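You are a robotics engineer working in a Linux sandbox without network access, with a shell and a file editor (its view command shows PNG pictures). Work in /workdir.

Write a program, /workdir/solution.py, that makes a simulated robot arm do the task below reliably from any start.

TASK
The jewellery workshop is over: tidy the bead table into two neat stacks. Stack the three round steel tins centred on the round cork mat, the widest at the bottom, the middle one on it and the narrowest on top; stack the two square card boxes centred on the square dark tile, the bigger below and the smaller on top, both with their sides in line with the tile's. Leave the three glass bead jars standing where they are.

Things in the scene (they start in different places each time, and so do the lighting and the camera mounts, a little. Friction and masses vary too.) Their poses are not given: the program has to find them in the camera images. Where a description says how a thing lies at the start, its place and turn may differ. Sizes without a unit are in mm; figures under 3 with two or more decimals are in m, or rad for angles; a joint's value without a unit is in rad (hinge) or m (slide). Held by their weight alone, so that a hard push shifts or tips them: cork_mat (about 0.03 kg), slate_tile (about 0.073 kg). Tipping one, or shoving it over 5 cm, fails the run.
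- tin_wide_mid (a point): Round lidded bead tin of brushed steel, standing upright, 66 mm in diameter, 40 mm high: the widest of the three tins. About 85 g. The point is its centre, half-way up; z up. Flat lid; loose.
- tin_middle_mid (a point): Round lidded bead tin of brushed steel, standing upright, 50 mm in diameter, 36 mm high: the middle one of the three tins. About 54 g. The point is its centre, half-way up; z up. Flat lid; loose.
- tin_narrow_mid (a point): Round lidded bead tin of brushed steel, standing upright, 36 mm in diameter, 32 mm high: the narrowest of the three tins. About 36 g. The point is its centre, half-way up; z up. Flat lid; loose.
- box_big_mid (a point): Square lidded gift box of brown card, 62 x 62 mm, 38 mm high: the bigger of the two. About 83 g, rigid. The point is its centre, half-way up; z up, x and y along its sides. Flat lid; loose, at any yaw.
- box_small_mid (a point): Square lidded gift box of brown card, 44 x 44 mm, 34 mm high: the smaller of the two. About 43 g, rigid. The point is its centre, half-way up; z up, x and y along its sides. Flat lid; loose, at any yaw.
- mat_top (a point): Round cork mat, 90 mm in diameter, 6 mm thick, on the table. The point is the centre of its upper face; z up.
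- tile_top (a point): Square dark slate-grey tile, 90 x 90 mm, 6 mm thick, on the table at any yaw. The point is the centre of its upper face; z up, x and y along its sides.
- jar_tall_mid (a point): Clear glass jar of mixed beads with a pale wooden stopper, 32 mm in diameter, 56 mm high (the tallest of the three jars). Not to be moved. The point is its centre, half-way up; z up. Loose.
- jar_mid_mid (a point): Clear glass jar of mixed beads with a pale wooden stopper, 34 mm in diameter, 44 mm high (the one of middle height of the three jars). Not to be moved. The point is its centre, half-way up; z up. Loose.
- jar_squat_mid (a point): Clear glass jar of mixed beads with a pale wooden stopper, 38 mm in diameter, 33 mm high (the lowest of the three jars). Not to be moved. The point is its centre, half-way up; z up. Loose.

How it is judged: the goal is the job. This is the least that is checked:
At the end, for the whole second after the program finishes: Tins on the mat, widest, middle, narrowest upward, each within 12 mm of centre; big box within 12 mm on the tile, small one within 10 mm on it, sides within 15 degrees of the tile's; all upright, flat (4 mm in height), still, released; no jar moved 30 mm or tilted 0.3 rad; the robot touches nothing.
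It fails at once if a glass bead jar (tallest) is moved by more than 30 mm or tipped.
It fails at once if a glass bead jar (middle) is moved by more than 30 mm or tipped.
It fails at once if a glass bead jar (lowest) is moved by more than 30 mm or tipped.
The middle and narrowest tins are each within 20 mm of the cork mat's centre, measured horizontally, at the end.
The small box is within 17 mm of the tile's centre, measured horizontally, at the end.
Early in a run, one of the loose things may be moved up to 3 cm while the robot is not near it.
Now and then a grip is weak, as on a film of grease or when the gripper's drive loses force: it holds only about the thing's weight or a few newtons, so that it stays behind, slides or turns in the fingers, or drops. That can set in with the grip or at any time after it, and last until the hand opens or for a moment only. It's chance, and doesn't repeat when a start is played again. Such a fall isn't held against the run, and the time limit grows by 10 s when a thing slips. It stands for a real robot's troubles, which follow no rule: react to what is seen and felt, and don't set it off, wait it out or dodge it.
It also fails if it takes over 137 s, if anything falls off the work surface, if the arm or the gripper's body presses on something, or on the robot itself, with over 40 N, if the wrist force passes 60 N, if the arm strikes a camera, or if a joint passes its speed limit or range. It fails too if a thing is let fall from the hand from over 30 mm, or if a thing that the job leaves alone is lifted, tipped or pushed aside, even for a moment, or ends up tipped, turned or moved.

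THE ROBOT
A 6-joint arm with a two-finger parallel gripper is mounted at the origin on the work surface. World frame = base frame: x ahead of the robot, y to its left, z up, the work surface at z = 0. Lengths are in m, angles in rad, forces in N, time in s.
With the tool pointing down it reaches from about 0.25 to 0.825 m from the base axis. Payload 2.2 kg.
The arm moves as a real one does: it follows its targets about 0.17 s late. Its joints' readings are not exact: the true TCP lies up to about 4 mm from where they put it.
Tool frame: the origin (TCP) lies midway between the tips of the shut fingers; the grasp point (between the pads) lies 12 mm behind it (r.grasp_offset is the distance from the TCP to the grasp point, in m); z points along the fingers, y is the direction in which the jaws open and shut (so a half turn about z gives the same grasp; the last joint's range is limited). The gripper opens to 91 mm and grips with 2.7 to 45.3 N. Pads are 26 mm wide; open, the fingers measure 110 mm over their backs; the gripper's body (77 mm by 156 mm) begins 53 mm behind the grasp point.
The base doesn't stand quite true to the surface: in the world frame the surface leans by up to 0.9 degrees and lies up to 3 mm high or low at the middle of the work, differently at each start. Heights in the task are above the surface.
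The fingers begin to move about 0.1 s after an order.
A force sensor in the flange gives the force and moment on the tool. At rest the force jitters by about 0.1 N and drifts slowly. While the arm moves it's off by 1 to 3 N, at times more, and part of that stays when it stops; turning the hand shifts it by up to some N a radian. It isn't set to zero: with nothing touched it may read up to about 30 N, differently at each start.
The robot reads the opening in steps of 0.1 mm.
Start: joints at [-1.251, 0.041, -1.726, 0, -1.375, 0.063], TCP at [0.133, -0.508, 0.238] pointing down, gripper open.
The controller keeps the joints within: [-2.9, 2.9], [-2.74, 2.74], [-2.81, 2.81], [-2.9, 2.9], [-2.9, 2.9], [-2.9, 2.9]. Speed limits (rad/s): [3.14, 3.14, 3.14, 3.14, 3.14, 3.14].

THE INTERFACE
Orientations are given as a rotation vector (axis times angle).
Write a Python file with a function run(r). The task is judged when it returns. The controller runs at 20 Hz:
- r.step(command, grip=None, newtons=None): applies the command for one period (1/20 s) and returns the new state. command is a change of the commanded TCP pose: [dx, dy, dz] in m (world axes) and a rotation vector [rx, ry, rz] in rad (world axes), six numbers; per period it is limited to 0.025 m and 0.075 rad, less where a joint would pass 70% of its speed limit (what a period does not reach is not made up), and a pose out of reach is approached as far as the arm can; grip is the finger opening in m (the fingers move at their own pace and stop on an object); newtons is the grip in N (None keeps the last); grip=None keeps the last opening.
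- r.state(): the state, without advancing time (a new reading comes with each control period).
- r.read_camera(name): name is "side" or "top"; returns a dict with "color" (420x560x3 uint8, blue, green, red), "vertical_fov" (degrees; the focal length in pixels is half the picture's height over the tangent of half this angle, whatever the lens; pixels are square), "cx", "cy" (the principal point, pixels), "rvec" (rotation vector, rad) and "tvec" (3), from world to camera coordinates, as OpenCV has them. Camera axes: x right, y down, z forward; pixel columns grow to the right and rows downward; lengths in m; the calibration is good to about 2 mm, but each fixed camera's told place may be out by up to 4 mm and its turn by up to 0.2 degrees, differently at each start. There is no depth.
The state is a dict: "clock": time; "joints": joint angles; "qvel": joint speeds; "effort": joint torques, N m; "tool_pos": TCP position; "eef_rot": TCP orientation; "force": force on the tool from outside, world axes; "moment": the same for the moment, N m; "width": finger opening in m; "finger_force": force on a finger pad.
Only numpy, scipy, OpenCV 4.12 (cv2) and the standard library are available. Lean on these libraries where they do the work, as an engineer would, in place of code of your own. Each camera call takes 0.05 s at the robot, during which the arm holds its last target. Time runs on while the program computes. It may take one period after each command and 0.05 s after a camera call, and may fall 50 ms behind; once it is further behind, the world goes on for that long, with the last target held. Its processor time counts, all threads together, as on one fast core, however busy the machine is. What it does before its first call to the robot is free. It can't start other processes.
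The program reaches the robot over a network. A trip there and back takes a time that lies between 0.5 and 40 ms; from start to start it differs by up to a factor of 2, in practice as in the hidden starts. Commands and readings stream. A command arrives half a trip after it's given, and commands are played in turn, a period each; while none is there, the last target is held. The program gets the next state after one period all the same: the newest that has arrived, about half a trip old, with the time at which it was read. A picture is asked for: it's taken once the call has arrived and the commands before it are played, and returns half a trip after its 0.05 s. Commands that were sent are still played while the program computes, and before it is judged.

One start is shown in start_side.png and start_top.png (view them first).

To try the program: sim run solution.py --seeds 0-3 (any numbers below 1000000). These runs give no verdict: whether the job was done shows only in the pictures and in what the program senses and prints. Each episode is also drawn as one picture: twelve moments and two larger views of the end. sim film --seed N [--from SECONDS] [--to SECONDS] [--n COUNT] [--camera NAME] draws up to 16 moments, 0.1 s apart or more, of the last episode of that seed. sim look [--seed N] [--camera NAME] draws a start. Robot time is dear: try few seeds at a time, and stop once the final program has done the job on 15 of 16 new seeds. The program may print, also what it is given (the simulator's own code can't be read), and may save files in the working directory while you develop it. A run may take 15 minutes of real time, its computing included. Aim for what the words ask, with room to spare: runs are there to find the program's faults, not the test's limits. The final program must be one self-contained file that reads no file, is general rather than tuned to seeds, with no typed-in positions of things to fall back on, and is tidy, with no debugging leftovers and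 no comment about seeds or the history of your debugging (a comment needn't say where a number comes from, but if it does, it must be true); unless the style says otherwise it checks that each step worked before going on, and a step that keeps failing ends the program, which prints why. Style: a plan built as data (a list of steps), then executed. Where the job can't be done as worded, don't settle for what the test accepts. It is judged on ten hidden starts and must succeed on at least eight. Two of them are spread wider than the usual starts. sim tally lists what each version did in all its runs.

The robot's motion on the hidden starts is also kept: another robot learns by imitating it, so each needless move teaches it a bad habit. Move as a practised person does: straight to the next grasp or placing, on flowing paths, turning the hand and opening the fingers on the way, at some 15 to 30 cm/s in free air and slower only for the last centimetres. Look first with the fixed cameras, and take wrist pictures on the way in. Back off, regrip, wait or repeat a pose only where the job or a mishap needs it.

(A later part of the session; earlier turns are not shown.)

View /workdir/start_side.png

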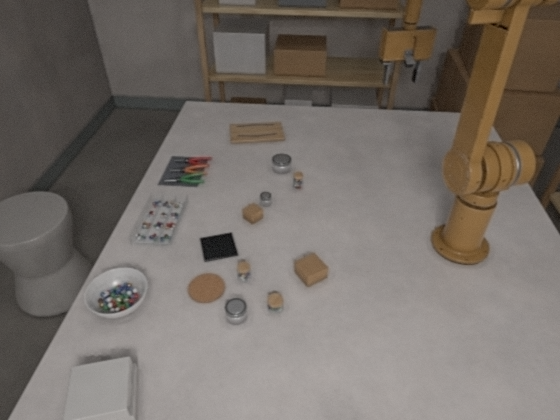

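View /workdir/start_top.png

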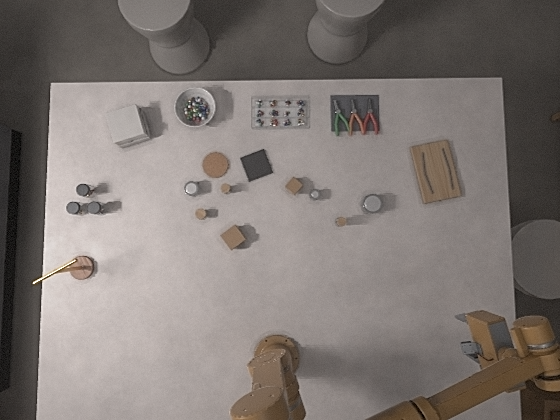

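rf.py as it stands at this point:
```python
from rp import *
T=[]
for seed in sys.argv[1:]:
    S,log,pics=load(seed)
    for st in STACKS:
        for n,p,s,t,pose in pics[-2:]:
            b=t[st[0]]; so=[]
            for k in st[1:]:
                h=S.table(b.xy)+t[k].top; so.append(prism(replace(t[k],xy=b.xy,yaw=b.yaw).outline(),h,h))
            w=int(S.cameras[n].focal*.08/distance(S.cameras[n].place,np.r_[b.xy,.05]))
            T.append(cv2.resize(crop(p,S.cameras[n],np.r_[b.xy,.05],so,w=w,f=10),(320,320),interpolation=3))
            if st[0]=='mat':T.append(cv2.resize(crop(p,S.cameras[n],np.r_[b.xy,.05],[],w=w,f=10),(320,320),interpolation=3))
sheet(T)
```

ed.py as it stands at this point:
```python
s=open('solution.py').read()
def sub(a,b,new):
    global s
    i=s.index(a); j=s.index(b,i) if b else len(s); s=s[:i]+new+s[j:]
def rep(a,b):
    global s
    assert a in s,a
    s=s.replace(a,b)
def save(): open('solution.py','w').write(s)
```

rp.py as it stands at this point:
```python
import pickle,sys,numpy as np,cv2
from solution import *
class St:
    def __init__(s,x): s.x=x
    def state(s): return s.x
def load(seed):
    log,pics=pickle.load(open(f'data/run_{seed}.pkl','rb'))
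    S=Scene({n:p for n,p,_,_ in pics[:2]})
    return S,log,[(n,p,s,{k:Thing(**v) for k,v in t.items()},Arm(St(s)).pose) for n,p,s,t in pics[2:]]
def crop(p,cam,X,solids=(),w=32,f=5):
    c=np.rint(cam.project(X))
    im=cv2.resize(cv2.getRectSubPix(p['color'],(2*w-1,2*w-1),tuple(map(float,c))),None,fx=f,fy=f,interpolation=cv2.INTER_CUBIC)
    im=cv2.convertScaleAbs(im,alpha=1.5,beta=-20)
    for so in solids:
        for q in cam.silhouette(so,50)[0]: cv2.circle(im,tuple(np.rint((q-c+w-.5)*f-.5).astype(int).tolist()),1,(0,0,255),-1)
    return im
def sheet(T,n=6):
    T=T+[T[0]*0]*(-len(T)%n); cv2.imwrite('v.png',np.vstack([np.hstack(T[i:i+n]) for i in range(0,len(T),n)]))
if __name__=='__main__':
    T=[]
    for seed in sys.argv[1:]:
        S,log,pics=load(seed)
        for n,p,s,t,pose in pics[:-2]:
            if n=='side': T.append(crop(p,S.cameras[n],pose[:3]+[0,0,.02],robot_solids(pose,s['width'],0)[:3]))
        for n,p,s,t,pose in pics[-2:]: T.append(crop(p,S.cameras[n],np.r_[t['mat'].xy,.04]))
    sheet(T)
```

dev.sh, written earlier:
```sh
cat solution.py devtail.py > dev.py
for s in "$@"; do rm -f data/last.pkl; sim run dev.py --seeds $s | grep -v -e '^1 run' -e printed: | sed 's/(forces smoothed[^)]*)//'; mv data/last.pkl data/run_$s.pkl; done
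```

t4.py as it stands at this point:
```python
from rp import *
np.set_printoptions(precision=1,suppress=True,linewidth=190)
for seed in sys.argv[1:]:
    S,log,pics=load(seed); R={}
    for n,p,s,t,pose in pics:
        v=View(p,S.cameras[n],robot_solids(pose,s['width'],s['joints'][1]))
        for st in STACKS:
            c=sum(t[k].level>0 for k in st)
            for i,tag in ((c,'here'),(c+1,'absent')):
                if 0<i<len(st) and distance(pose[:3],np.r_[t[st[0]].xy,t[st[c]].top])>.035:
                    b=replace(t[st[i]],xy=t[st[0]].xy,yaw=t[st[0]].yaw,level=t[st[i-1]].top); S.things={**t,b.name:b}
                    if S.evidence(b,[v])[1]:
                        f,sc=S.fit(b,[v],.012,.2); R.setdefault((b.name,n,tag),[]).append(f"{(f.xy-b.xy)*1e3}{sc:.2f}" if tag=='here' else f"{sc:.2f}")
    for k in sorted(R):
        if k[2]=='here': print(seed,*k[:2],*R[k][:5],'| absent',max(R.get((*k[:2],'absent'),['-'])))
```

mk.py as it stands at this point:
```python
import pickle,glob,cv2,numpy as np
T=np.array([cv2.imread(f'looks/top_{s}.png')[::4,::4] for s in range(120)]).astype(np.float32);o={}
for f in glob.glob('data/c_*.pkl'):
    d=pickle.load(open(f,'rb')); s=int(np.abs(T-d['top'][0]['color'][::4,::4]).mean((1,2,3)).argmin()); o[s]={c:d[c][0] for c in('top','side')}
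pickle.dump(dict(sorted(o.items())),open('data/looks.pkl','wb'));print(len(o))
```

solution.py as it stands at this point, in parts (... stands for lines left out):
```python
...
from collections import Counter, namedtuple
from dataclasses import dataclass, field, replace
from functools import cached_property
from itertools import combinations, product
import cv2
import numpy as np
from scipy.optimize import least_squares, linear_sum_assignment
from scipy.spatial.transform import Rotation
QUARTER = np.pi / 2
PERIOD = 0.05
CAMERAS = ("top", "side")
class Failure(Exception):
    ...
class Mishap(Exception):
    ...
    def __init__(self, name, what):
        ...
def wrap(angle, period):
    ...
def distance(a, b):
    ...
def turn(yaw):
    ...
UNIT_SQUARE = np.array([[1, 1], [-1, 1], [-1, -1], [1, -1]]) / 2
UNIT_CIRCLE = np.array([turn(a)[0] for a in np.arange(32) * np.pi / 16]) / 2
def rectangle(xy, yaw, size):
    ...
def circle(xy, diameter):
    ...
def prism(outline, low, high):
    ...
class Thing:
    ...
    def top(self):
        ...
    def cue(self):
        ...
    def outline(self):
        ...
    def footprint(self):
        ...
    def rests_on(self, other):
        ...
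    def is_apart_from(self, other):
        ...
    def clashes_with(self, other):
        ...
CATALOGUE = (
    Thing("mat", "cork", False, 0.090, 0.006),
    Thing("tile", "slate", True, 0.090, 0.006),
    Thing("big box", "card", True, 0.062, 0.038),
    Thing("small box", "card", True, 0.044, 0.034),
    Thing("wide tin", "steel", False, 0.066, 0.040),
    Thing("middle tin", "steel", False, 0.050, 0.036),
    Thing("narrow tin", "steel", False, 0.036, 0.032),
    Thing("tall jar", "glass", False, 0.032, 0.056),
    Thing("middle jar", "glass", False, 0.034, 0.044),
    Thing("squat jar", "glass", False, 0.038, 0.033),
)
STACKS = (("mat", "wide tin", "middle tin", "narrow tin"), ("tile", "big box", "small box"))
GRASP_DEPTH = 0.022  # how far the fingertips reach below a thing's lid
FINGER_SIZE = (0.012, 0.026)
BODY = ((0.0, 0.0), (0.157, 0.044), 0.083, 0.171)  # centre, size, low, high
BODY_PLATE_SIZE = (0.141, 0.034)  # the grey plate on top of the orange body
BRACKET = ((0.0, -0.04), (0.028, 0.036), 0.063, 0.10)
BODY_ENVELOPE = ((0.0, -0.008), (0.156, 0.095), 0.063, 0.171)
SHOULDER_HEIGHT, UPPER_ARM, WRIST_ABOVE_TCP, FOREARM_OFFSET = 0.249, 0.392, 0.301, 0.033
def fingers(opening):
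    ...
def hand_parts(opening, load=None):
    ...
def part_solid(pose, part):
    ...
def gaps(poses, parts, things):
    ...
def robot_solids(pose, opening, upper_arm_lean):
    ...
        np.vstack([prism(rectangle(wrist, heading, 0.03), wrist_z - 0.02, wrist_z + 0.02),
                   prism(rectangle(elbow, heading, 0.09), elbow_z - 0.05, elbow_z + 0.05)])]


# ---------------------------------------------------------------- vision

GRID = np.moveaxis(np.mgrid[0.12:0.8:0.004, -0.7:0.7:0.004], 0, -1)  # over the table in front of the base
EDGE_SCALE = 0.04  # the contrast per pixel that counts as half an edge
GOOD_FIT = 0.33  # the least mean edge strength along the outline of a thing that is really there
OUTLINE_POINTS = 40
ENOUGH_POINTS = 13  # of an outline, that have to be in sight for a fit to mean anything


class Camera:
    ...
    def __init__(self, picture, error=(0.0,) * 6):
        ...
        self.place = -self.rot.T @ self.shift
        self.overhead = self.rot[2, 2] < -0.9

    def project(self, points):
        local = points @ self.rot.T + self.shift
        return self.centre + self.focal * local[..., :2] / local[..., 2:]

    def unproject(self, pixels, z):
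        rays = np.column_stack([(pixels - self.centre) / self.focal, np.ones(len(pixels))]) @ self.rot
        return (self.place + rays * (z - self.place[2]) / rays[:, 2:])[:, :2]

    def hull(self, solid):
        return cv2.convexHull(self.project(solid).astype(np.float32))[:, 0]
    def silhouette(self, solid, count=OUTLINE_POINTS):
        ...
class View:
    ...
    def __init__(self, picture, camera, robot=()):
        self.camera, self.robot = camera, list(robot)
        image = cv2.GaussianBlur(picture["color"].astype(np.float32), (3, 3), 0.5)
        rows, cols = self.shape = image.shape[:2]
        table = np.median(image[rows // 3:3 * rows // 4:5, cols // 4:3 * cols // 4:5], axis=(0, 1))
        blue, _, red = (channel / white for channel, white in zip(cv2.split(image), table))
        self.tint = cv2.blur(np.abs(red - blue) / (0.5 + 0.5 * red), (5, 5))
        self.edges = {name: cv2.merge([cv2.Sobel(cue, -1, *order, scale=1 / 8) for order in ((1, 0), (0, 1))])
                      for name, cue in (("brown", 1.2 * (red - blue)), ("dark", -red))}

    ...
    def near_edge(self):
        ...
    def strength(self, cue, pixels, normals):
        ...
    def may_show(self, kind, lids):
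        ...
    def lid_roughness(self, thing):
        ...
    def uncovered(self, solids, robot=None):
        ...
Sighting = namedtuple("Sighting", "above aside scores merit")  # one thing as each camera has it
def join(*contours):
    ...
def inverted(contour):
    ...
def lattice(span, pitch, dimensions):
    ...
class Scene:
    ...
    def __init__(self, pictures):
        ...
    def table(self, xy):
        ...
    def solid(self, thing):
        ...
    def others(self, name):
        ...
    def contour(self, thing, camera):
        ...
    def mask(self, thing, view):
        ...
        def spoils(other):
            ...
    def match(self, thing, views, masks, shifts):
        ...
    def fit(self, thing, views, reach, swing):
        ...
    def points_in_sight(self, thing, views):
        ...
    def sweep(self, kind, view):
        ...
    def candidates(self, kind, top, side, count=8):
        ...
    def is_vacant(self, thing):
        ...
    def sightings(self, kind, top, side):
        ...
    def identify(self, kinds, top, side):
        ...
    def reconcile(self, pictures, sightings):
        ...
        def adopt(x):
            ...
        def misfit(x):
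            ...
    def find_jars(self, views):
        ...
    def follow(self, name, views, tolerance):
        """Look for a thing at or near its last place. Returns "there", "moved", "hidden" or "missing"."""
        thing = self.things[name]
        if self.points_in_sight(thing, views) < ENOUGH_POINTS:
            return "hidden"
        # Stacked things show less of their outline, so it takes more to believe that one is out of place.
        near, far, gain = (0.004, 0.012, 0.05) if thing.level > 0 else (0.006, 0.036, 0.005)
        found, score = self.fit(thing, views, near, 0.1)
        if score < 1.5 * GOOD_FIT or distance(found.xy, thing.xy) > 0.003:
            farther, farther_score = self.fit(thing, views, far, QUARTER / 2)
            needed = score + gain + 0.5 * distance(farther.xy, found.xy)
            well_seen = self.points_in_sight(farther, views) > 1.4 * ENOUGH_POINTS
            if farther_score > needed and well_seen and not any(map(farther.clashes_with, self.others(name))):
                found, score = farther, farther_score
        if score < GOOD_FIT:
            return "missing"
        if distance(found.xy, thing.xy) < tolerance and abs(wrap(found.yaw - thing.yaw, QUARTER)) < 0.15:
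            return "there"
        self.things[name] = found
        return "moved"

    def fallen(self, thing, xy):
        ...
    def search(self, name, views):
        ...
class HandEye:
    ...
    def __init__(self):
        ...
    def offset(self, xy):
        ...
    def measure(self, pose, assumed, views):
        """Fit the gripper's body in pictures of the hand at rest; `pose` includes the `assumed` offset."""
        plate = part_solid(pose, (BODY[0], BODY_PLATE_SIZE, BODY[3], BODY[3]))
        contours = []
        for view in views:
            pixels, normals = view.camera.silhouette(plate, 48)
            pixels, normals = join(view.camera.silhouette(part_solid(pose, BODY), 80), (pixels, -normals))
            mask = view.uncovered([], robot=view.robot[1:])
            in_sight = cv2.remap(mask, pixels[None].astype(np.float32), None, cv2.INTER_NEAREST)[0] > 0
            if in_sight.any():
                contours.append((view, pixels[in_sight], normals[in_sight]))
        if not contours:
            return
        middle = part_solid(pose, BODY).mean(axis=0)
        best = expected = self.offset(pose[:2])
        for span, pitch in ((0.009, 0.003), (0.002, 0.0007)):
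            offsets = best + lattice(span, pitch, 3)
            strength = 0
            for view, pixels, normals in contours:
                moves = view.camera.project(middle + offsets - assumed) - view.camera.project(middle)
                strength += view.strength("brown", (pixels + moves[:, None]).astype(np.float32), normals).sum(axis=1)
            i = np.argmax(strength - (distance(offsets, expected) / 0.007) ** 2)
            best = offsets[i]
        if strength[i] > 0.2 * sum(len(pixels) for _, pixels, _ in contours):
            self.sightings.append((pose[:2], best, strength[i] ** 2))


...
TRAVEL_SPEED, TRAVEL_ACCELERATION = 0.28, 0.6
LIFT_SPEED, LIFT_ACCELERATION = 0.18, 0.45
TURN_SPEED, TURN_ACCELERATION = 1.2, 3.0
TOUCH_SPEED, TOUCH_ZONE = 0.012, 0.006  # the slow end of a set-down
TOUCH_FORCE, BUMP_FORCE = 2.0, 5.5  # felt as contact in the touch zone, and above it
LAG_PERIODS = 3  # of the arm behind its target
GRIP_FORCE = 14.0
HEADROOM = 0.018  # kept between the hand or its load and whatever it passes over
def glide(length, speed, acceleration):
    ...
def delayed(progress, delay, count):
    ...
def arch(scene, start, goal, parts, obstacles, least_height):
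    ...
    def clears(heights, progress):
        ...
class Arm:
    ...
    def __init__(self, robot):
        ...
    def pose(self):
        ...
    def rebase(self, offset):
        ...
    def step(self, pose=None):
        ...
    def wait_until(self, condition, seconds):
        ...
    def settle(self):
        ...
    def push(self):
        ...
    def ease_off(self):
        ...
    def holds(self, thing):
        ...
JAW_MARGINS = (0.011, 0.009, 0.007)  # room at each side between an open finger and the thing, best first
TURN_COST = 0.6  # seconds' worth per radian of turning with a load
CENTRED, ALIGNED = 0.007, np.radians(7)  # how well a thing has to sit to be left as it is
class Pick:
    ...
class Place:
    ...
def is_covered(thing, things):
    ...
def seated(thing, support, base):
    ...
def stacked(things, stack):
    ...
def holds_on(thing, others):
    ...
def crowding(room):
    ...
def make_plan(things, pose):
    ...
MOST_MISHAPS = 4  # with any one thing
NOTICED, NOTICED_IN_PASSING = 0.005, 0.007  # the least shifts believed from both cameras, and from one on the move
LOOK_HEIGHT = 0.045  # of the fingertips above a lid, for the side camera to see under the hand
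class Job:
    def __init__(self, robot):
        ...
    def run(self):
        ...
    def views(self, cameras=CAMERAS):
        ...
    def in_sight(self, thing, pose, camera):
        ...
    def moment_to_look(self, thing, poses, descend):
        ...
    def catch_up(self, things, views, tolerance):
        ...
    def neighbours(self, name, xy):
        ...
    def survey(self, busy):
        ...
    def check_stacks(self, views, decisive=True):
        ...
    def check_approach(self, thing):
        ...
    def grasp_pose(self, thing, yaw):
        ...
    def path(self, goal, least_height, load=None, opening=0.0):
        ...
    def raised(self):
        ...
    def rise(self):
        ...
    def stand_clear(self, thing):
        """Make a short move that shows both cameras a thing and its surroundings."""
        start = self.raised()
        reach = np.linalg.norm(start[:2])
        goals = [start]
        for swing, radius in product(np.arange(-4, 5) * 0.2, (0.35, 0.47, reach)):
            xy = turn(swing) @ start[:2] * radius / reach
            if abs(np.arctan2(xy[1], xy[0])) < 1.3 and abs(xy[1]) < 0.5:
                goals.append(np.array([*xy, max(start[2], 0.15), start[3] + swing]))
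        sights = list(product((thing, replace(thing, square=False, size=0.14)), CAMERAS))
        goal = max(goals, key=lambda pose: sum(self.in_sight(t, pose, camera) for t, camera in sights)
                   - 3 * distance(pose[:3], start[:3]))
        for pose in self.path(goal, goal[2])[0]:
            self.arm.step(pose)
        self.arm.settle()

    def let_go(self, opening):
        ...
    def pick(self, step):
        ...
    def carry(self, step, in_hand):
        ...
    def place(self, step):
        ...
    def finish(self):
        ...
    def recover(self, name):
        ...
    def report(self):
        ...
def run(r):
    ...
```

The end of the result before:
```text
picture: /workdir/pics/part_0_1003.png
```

```bash
cd /workdir; bash dev.sh 1003 | grep -v HE; sed -i 's/S.evidence(b,\[v\])\[1\]/S.points_in_sight(b,[v])>12/' t4.py; python3 t4.py 1003 11 15 17 20| grep tin; python3 rf.py 1003
```

View /workdir/v.png

```text
seed 1003: ran (39.28 s, 1.2 s of it while the program computed)
  peaks : {'wrist_N': 11.65, 'joint_speed': 0.45}
     8.2 big box hidden v1 [0. 0.] 0 0
     9.3 big box moved v2 [-1.5  1. ] -1 103
     13.8 wide tin missing v1 [0. 0.] 0 60
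     14.9 wide tin moved v2 [2.5 2. ] 0 100
     20.3 middle tin moved v1 [ -2.5 -14.5] 0 48
     21.7 middle tin moved v2 [ 0.  -0.5] 0 88
     26.3 small box moved v1 [2.  0.5] 1 23
     32.6 narrow tin missing v2 [0. 0.] 0 82
    32.6 s: the narrow tin does not seem to sit neatly
     32.8 narrow tin missing v2 [0. 0.] 0 82
     34.2 narrow tin moved v2 [3.5 0.5] 0 88
     34.2 small box there v2 [0. 0.] 0 103
    Stacked on the mat, off its centre by: wide tin 3 mm, middle tin 1 mm, narrow tin 4 mm.
    Stacked on the tile, off its centre by: big box 2 mm, small box 2 mm.
    done 34.4583
     TRUTH mat [-1.  0.] | [  1.3 -10.9] 0deg s0.33
     TRUTH tile [1. 0.] | [1.  3.3] -3deg s0.65
seed 1003 drawn, picture: /workdir/pics/film_64_1003.png
1003 middle tin side [ -1.5 -14. ]0.37 [ -1.5 -14. ]0.37 [ -1.  -13.5]0.36 [ -0.5 -15.5]0.35 [ -1. -14.]0.35 | absent 0.40
1003 middle tin top [1.  0.5]0.57 [1.  0.5]0.56 [1.  0.5]0.58 | absent 0.34
1003 narrow tin side [ -1. -12.]0.35 [ -1. -12.]0.34 [ -1.  -12.5]0.35 [ -1.  -12.5]0.34 [ -1.  -12.5]0.35 | absent 0.38
1003 narrow tin top [5.5 0. ]0.50 [ 5.5 -1. ]0.51 [5.5 0.5]0.52 [5.5 0.5]0.51 [5.5 0.5]0.53 | absent 0.36
1003 wide tin side [ -4.5 -11. ]0.36 [ -4.5 -10.5]0.36 | absent 0.33
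1003 wide tin top [4. 2.]0.62 | absent 0.21
11 middle tin side [-1.   1.5]0.60 [-1.  0.]0.57 | absent 0.60
11 middle tin top [3. 3.]0.38 | absent 0.34
11 narrow tin side [0.5 1.5]0.55 [ 1. -2.]0.46 [1. 0.]0.60 [1. 1.]0.62 [0.5 0.5]0.61 | absent 0.29
11 narrow tin top [-5.  -4.5]0.36 [ 1.5 -8.5]0.42 [6.5 4. ]0.39 [ 1.5 -7.5]0.43 [ 2.  -7.5]0.42 | absent 0.33
11 wide tin side [-2.   0.5]0.48 | absent 0.22
11 wide tin top [6.5 0.5]0.39 | absent 0.21
15 middle tin side [-4. -3.]0.59 [-3. -3.]0.56 [-4.  -2.5]0.55 [-2.5 -2.5]0.56 [-3.  -2.5]0.56 | absent 0.45
15 middle tin top [-6.5  0. ]0.62 [-7.  -0.5]0.61 [-7.5 -1.5]0.61 | absent 0.45
15 narrow tin side [-0.5  0. ]0.64 [-0.5 -0.5]0.61 | absent 0.62
15 narrow tin top [-7.5 -1. ]0.55 | absent 0.43
15 wide tin side [-1. -2.]0.46 [-1. -3.]0.46 [-1.5 -2.5]0.46 [-1.  -2.5]0.46 [-1. -2.]0.46 | absent 0.34
15 wide tin top [ 2.  -7.5]0.64 [1.5 1. ]0.69 [ 4.  -5.5]0.64 | absent 0.16
17 middle tin side [ 2.5 -0.5]0.63 [ 2.5 -0.5]0.65 | absent 0.40
17 middle tin top [ 1.  -0.5]0.77 | absent 0.44
17 narrow tin side [ 3.5 -2.5]0.63 [ 3. -2.]0.62 | absent 0.49
17 narrow tin top [ 0.5 -1. ]0.72 | absent 0.44
17 wide tin side [1. 3.]0.53 [1. 3.]0.54 [0.  2.5]0.53 [0.5 3. ]0.54 [0.  2.5]0.54 | absent 0.29
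17 wide tin top [-1.5  2.5]0.77 [-1.5  2.5]0.77 [-1.   2.5]0.77 | absent 0.19
20 middle tin side [ 2.  -3.5]0.55 [ 0.  -0.5]0.69 | absent 0.23
20 middle tin top [0.5 2. ]0.60 | absent -
20 narrow tin side [ 2.  -1.5]0.59 [ 1.5 -1.5]0.62 [ 1.5 -1.5]0.63 [ 1.5 -1.5]0.63 [ 1.5 -1.5]0.62 | absent 0.22
20 narrow tin top [4.5 1. ]0.53 [3.5 1.5]0.55 [3. 1.]0.49 [3.  1.5]0.51 [4.5 1. ]0.53 | absent 0.42
20 wide tin side [-0.5 -0.5]0.50 [-1.5 -0.5]0.43 | absent 0.36
```

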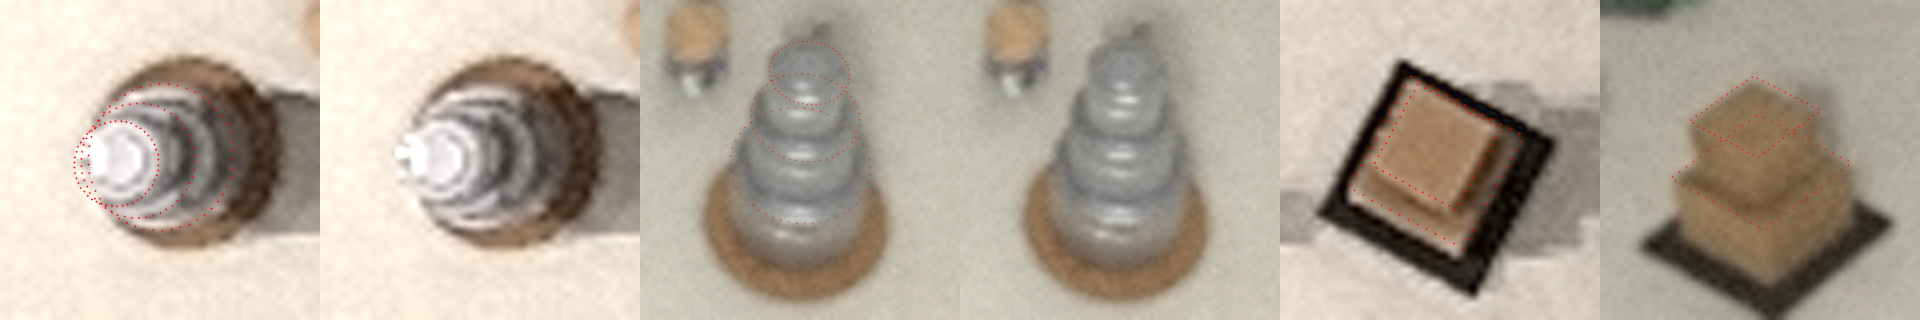

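```bash
cd /workdir; python3 - <<'E'
from ed import *
rep('''        self.edges = {name''','''        # From the side, steel is also bluer than the table, which shows it even against its own shadow.
        dark = -red if camera.overhead else K[0] * np.maximum(blue - red, -K[1]) - red
        self.edges = {name''')
rep('("dark", -red))}','("dark", dark))}')
rep("EDGE_SCALE = 0.04","K = [0, 0]\nEDGE_SCALE = 0.04")
save()
E
cat > t9.py <<'E'
from rp import *
import solution
cv2.setNumThreads(1)
np.set_printoptions(precision=2,suppress=True,linewidth=190)
K[:]=map(float,sys.argv[1:3]); A={1:[],2:[]}; out=[]
L=pickle.load(open('data/looks.pkl','rb'))
for seed in (0,1,2,3,4,5,9,11,15,17,20,28,30,34,1003):
    S,log,pics=load(seed)
    for i,(n,p,s,t,pose) in enumerate(pics):
        if n!='top': continue
        st=STACKS[0]; c=sum(t[k].level>0 for k in st)
        if not c or distance(pose[:3],np.r_[t['mat'].xy,t[st[c]].top])<.035: continue
        V=[View(p_,S.cameras[n_],robot_solids(po,s_['width'],s_['joints'][1])) for n_,p_,s_,_,po in pics[i:i+2]]
        b=replace(t[st[c]],xy=t['mat'].xy)
        for v in (V,V[1:]):
            S.things={**t,b.name:b}; o=S.follow(b.name,v,0)
            if o!='hidden':
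                e=distance(S.things[b.name].xy,b.xy)*1e3; sc=S.fit(b,v,.004,0)[1]; A[len(v)].append((e,sc))
                if len(v)==2 and (e>7 or sc<.36): out.append((seed,b.name[0],round(e),round(float(sc),2)))
L[1003]={n:p for n,p,_,_ in pickle.load(open('data/run_1003.pkl','rb'))[1][:2]}; M=[]
for s in L:
    S=Scene(L[s]); V=[View(L[s][c],S.cameras[c]) for c in CAMERAS]; keep=S.things
    for k in CATALOGUE[4:7]:
        S.things={c.name:keep[c.name] for c in CATALOGUE[:4]}; R=S.sightings(k,*V); S.things=keep; t=keep[k.name]
        own=max([r.merit for r in R if distance(r.above.xy,t.xy)<.015]+[0]); riv=max([r.merit for r in R if all(distance(r.above.xy,keep[c.name].xy)>.03 for c in CATALOGUE[4:7])]+[.24])
        f,sc=S.fit(t,V[1:],.036,0); M.append((own,own-riv,sc,distance(f.xy,t.xy)*1e3))
print(K,*[f'\n v{n} err {np.percentile(np.array(A[n])[:,0],[50,90,100])} score {np.percentile(np.array(A[n])[:,1],[0,5,50])}' for n in A],'\n',out,'\n',np.min(M,0),np.mean(M,0),np.sort(np.array(M)[:,3])[-3:])
E
export OMP_NUM_THREADS=1; for k in "0 0" "1.5 .05" "3 .05" "1.5 .3"; do python3 t9.py $k > "o_$k.txt" & done; wait; cat o_*.txt; rm o_*.txt
```

```text
[0.0, 0.0] 
 v1 err [ 2.5   5.47 14.08] score [0.25 0.32 0.57] 
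 v2 err [2.55 5.9  6.95] score [0.32 0.38 0.55] 
 [(11, 'n', 6, 0.36), (1003, 'n', 0, 0.32), (1003, 'n', 0, 0.32), (1003, 'n', 4, 0.33), (1003, 'n', 4, 0.34), (1003, 'n', 5, 0.34)] 
 [0.39 0.08 0.38 0.  ] [0.54 0.29 0.59 0.76] [ 3.91  5.   10.31]
[1.5, 0.05] 
 v1 err [ 2.98  5.02 13.04] score [0.34 0.39 0.57] 
 v2 err [2.55 6.   6.95] score [0.33 0.4  0.55] 
 [(11, 'n', 7, 0.33)] 
 [0.4  0.08 0.39 0.  ] [0.55 0.29 0.6  0.64] [2.55 2.55 3.54]
[1.5, 0.3] 
 v1 err [ 2.87  5.09 13.04] score [0.34 0.41 0.59] 
 v2 err [2.55 5.9  6.95] score [0.33 0.43 0.56] 
 [(11, 'n', 5, 0.33)] 
 [0.4  0.06 0.4  0.  ] [0.55 0.29 0.6  0.62] [2.55 2.92 3.54]
[3.0, 0.05] 
 v1 err [3.04 4.99 8.14] score [0.28 0.43 0.57] 
 v2 err [2.92 6.   6.95] score [0.29 0.43 0.55] 
 [(11, 'n', 0, 0.29)] 
 [0.4  0.06 0.4  0.  ] [0.55 0.3  0.61 0.59] [2.06 3.54 3.54]
```

```bash
cd /workdir; python3 - <<'E'
from ed import *
rep("K = [0, 0]\n","");rep("K[0] * np.maximum(blue - red, -K[1])","2 * np.maximum(blue - red, -0.1)")
sub("    def unproject","    def hull","")
rep('''        if score < GOOD_FIT:
            return "missing"''','''        if score < (0.8 if thing.level > 0 else 1.0) * GOOD_FIT:
            return "missing"''')
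rep("abs(xy[1]) < 0.5:","abs(xy[1]) < 0.45:")
rep('''            pixels, normals = view.camera.silhouette(plate, 48)
            pixels, normals = join(view.camera.silhouette(part_solid(pose, BODY), 80), (pixels, -normals))
''','''            pixels, normals = join(view.camera.silhouette(part_solid(pose, BODY), 80),
                                   inverted(view.camera.silhouette(plate, 48)))
''')
save()
E
cat > ends.py <<'E'
import cv2,glob,sys,os,numpy as np
T=[]
for s in sys.argv[1:]:
    im=cv2.imread(max(glob.glob(f'pics/film_*_{s}.png'),key=os.path.getmtime))
    a=cv2.resize(im[675+125:675+295,120:460],None,fx=2.8,fy=2.8,interpolation=2); b=cv2.resize(im[675+110:675+390,600+160:600+400],(408,476),interpolation=2)
    r=cv2.convertScaleAbs(np.hstack([a,b]),alpha=1.35); cv2.putText(r,s,(5,25),0,.8,(0,0,255),2); T.append(r)
cv2.imwrite('v.png',np.vstack(T))
E
sim run solution.py --seeds 2000-2003 | sed 's/(forces smoothed[^)]*)//' | grep -v -e drawn -e printed; python3 ends.py 2000 2001 2002 2003
```

View /workdir/v.png

```text
seed 2000: ran (32.54 s, 0.88 s of it while the program computed)
  peaks : {'wrist_N': 13.29, 'joint_speed': 0.36}
    Stacked on the mat, off its centre by: wide tin 4 mm, middle tin 0 mm, narrow tin 1 mm.
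    Stacked on the tile, off its centre by: big box 1 mm, small box 2 mm.
seed 2001: ran (35.62 s, 1.18 s of it while the program computed)
  peaks : {'wrist_N': 12.11, 'joint_speed': 0.41}
    Stacked on the mat, off its centre by: wide tin 5 mm, middle tin 8 mm, narrow tin 5 mm.
    Stacked on the tile, off its centre by: big box 2 mm, small box 1 mm.
seed 2002: ran (34.53 s, 1.03 s of it while the program computed)
  peaks : {'wrist_N': 15.65, 'joint_speed': 0.45}
    4.0 s: the wide tin has moved
    Stacked on the mat, off its centre by: wide tin 2 mm, middle tin 2 mm, narrow tin 3 mm.
    Stacked on the tile, off its centre by: big box 2 mm, small box 3 mm.
seed 2003: ran (31.28 s, 0.92 s of it while the program computed)
  peaks : {'wrist_N': 13.57, 'joint_speed': 0.47}
    Stacked on the mat, off its centre by: wide tin 7 mm, middle tin 4 mm, narrow tin 3 mm.
    Stacked on the tile, off its centre by: big box 2 mm, small box 5 mm.
4 run
```

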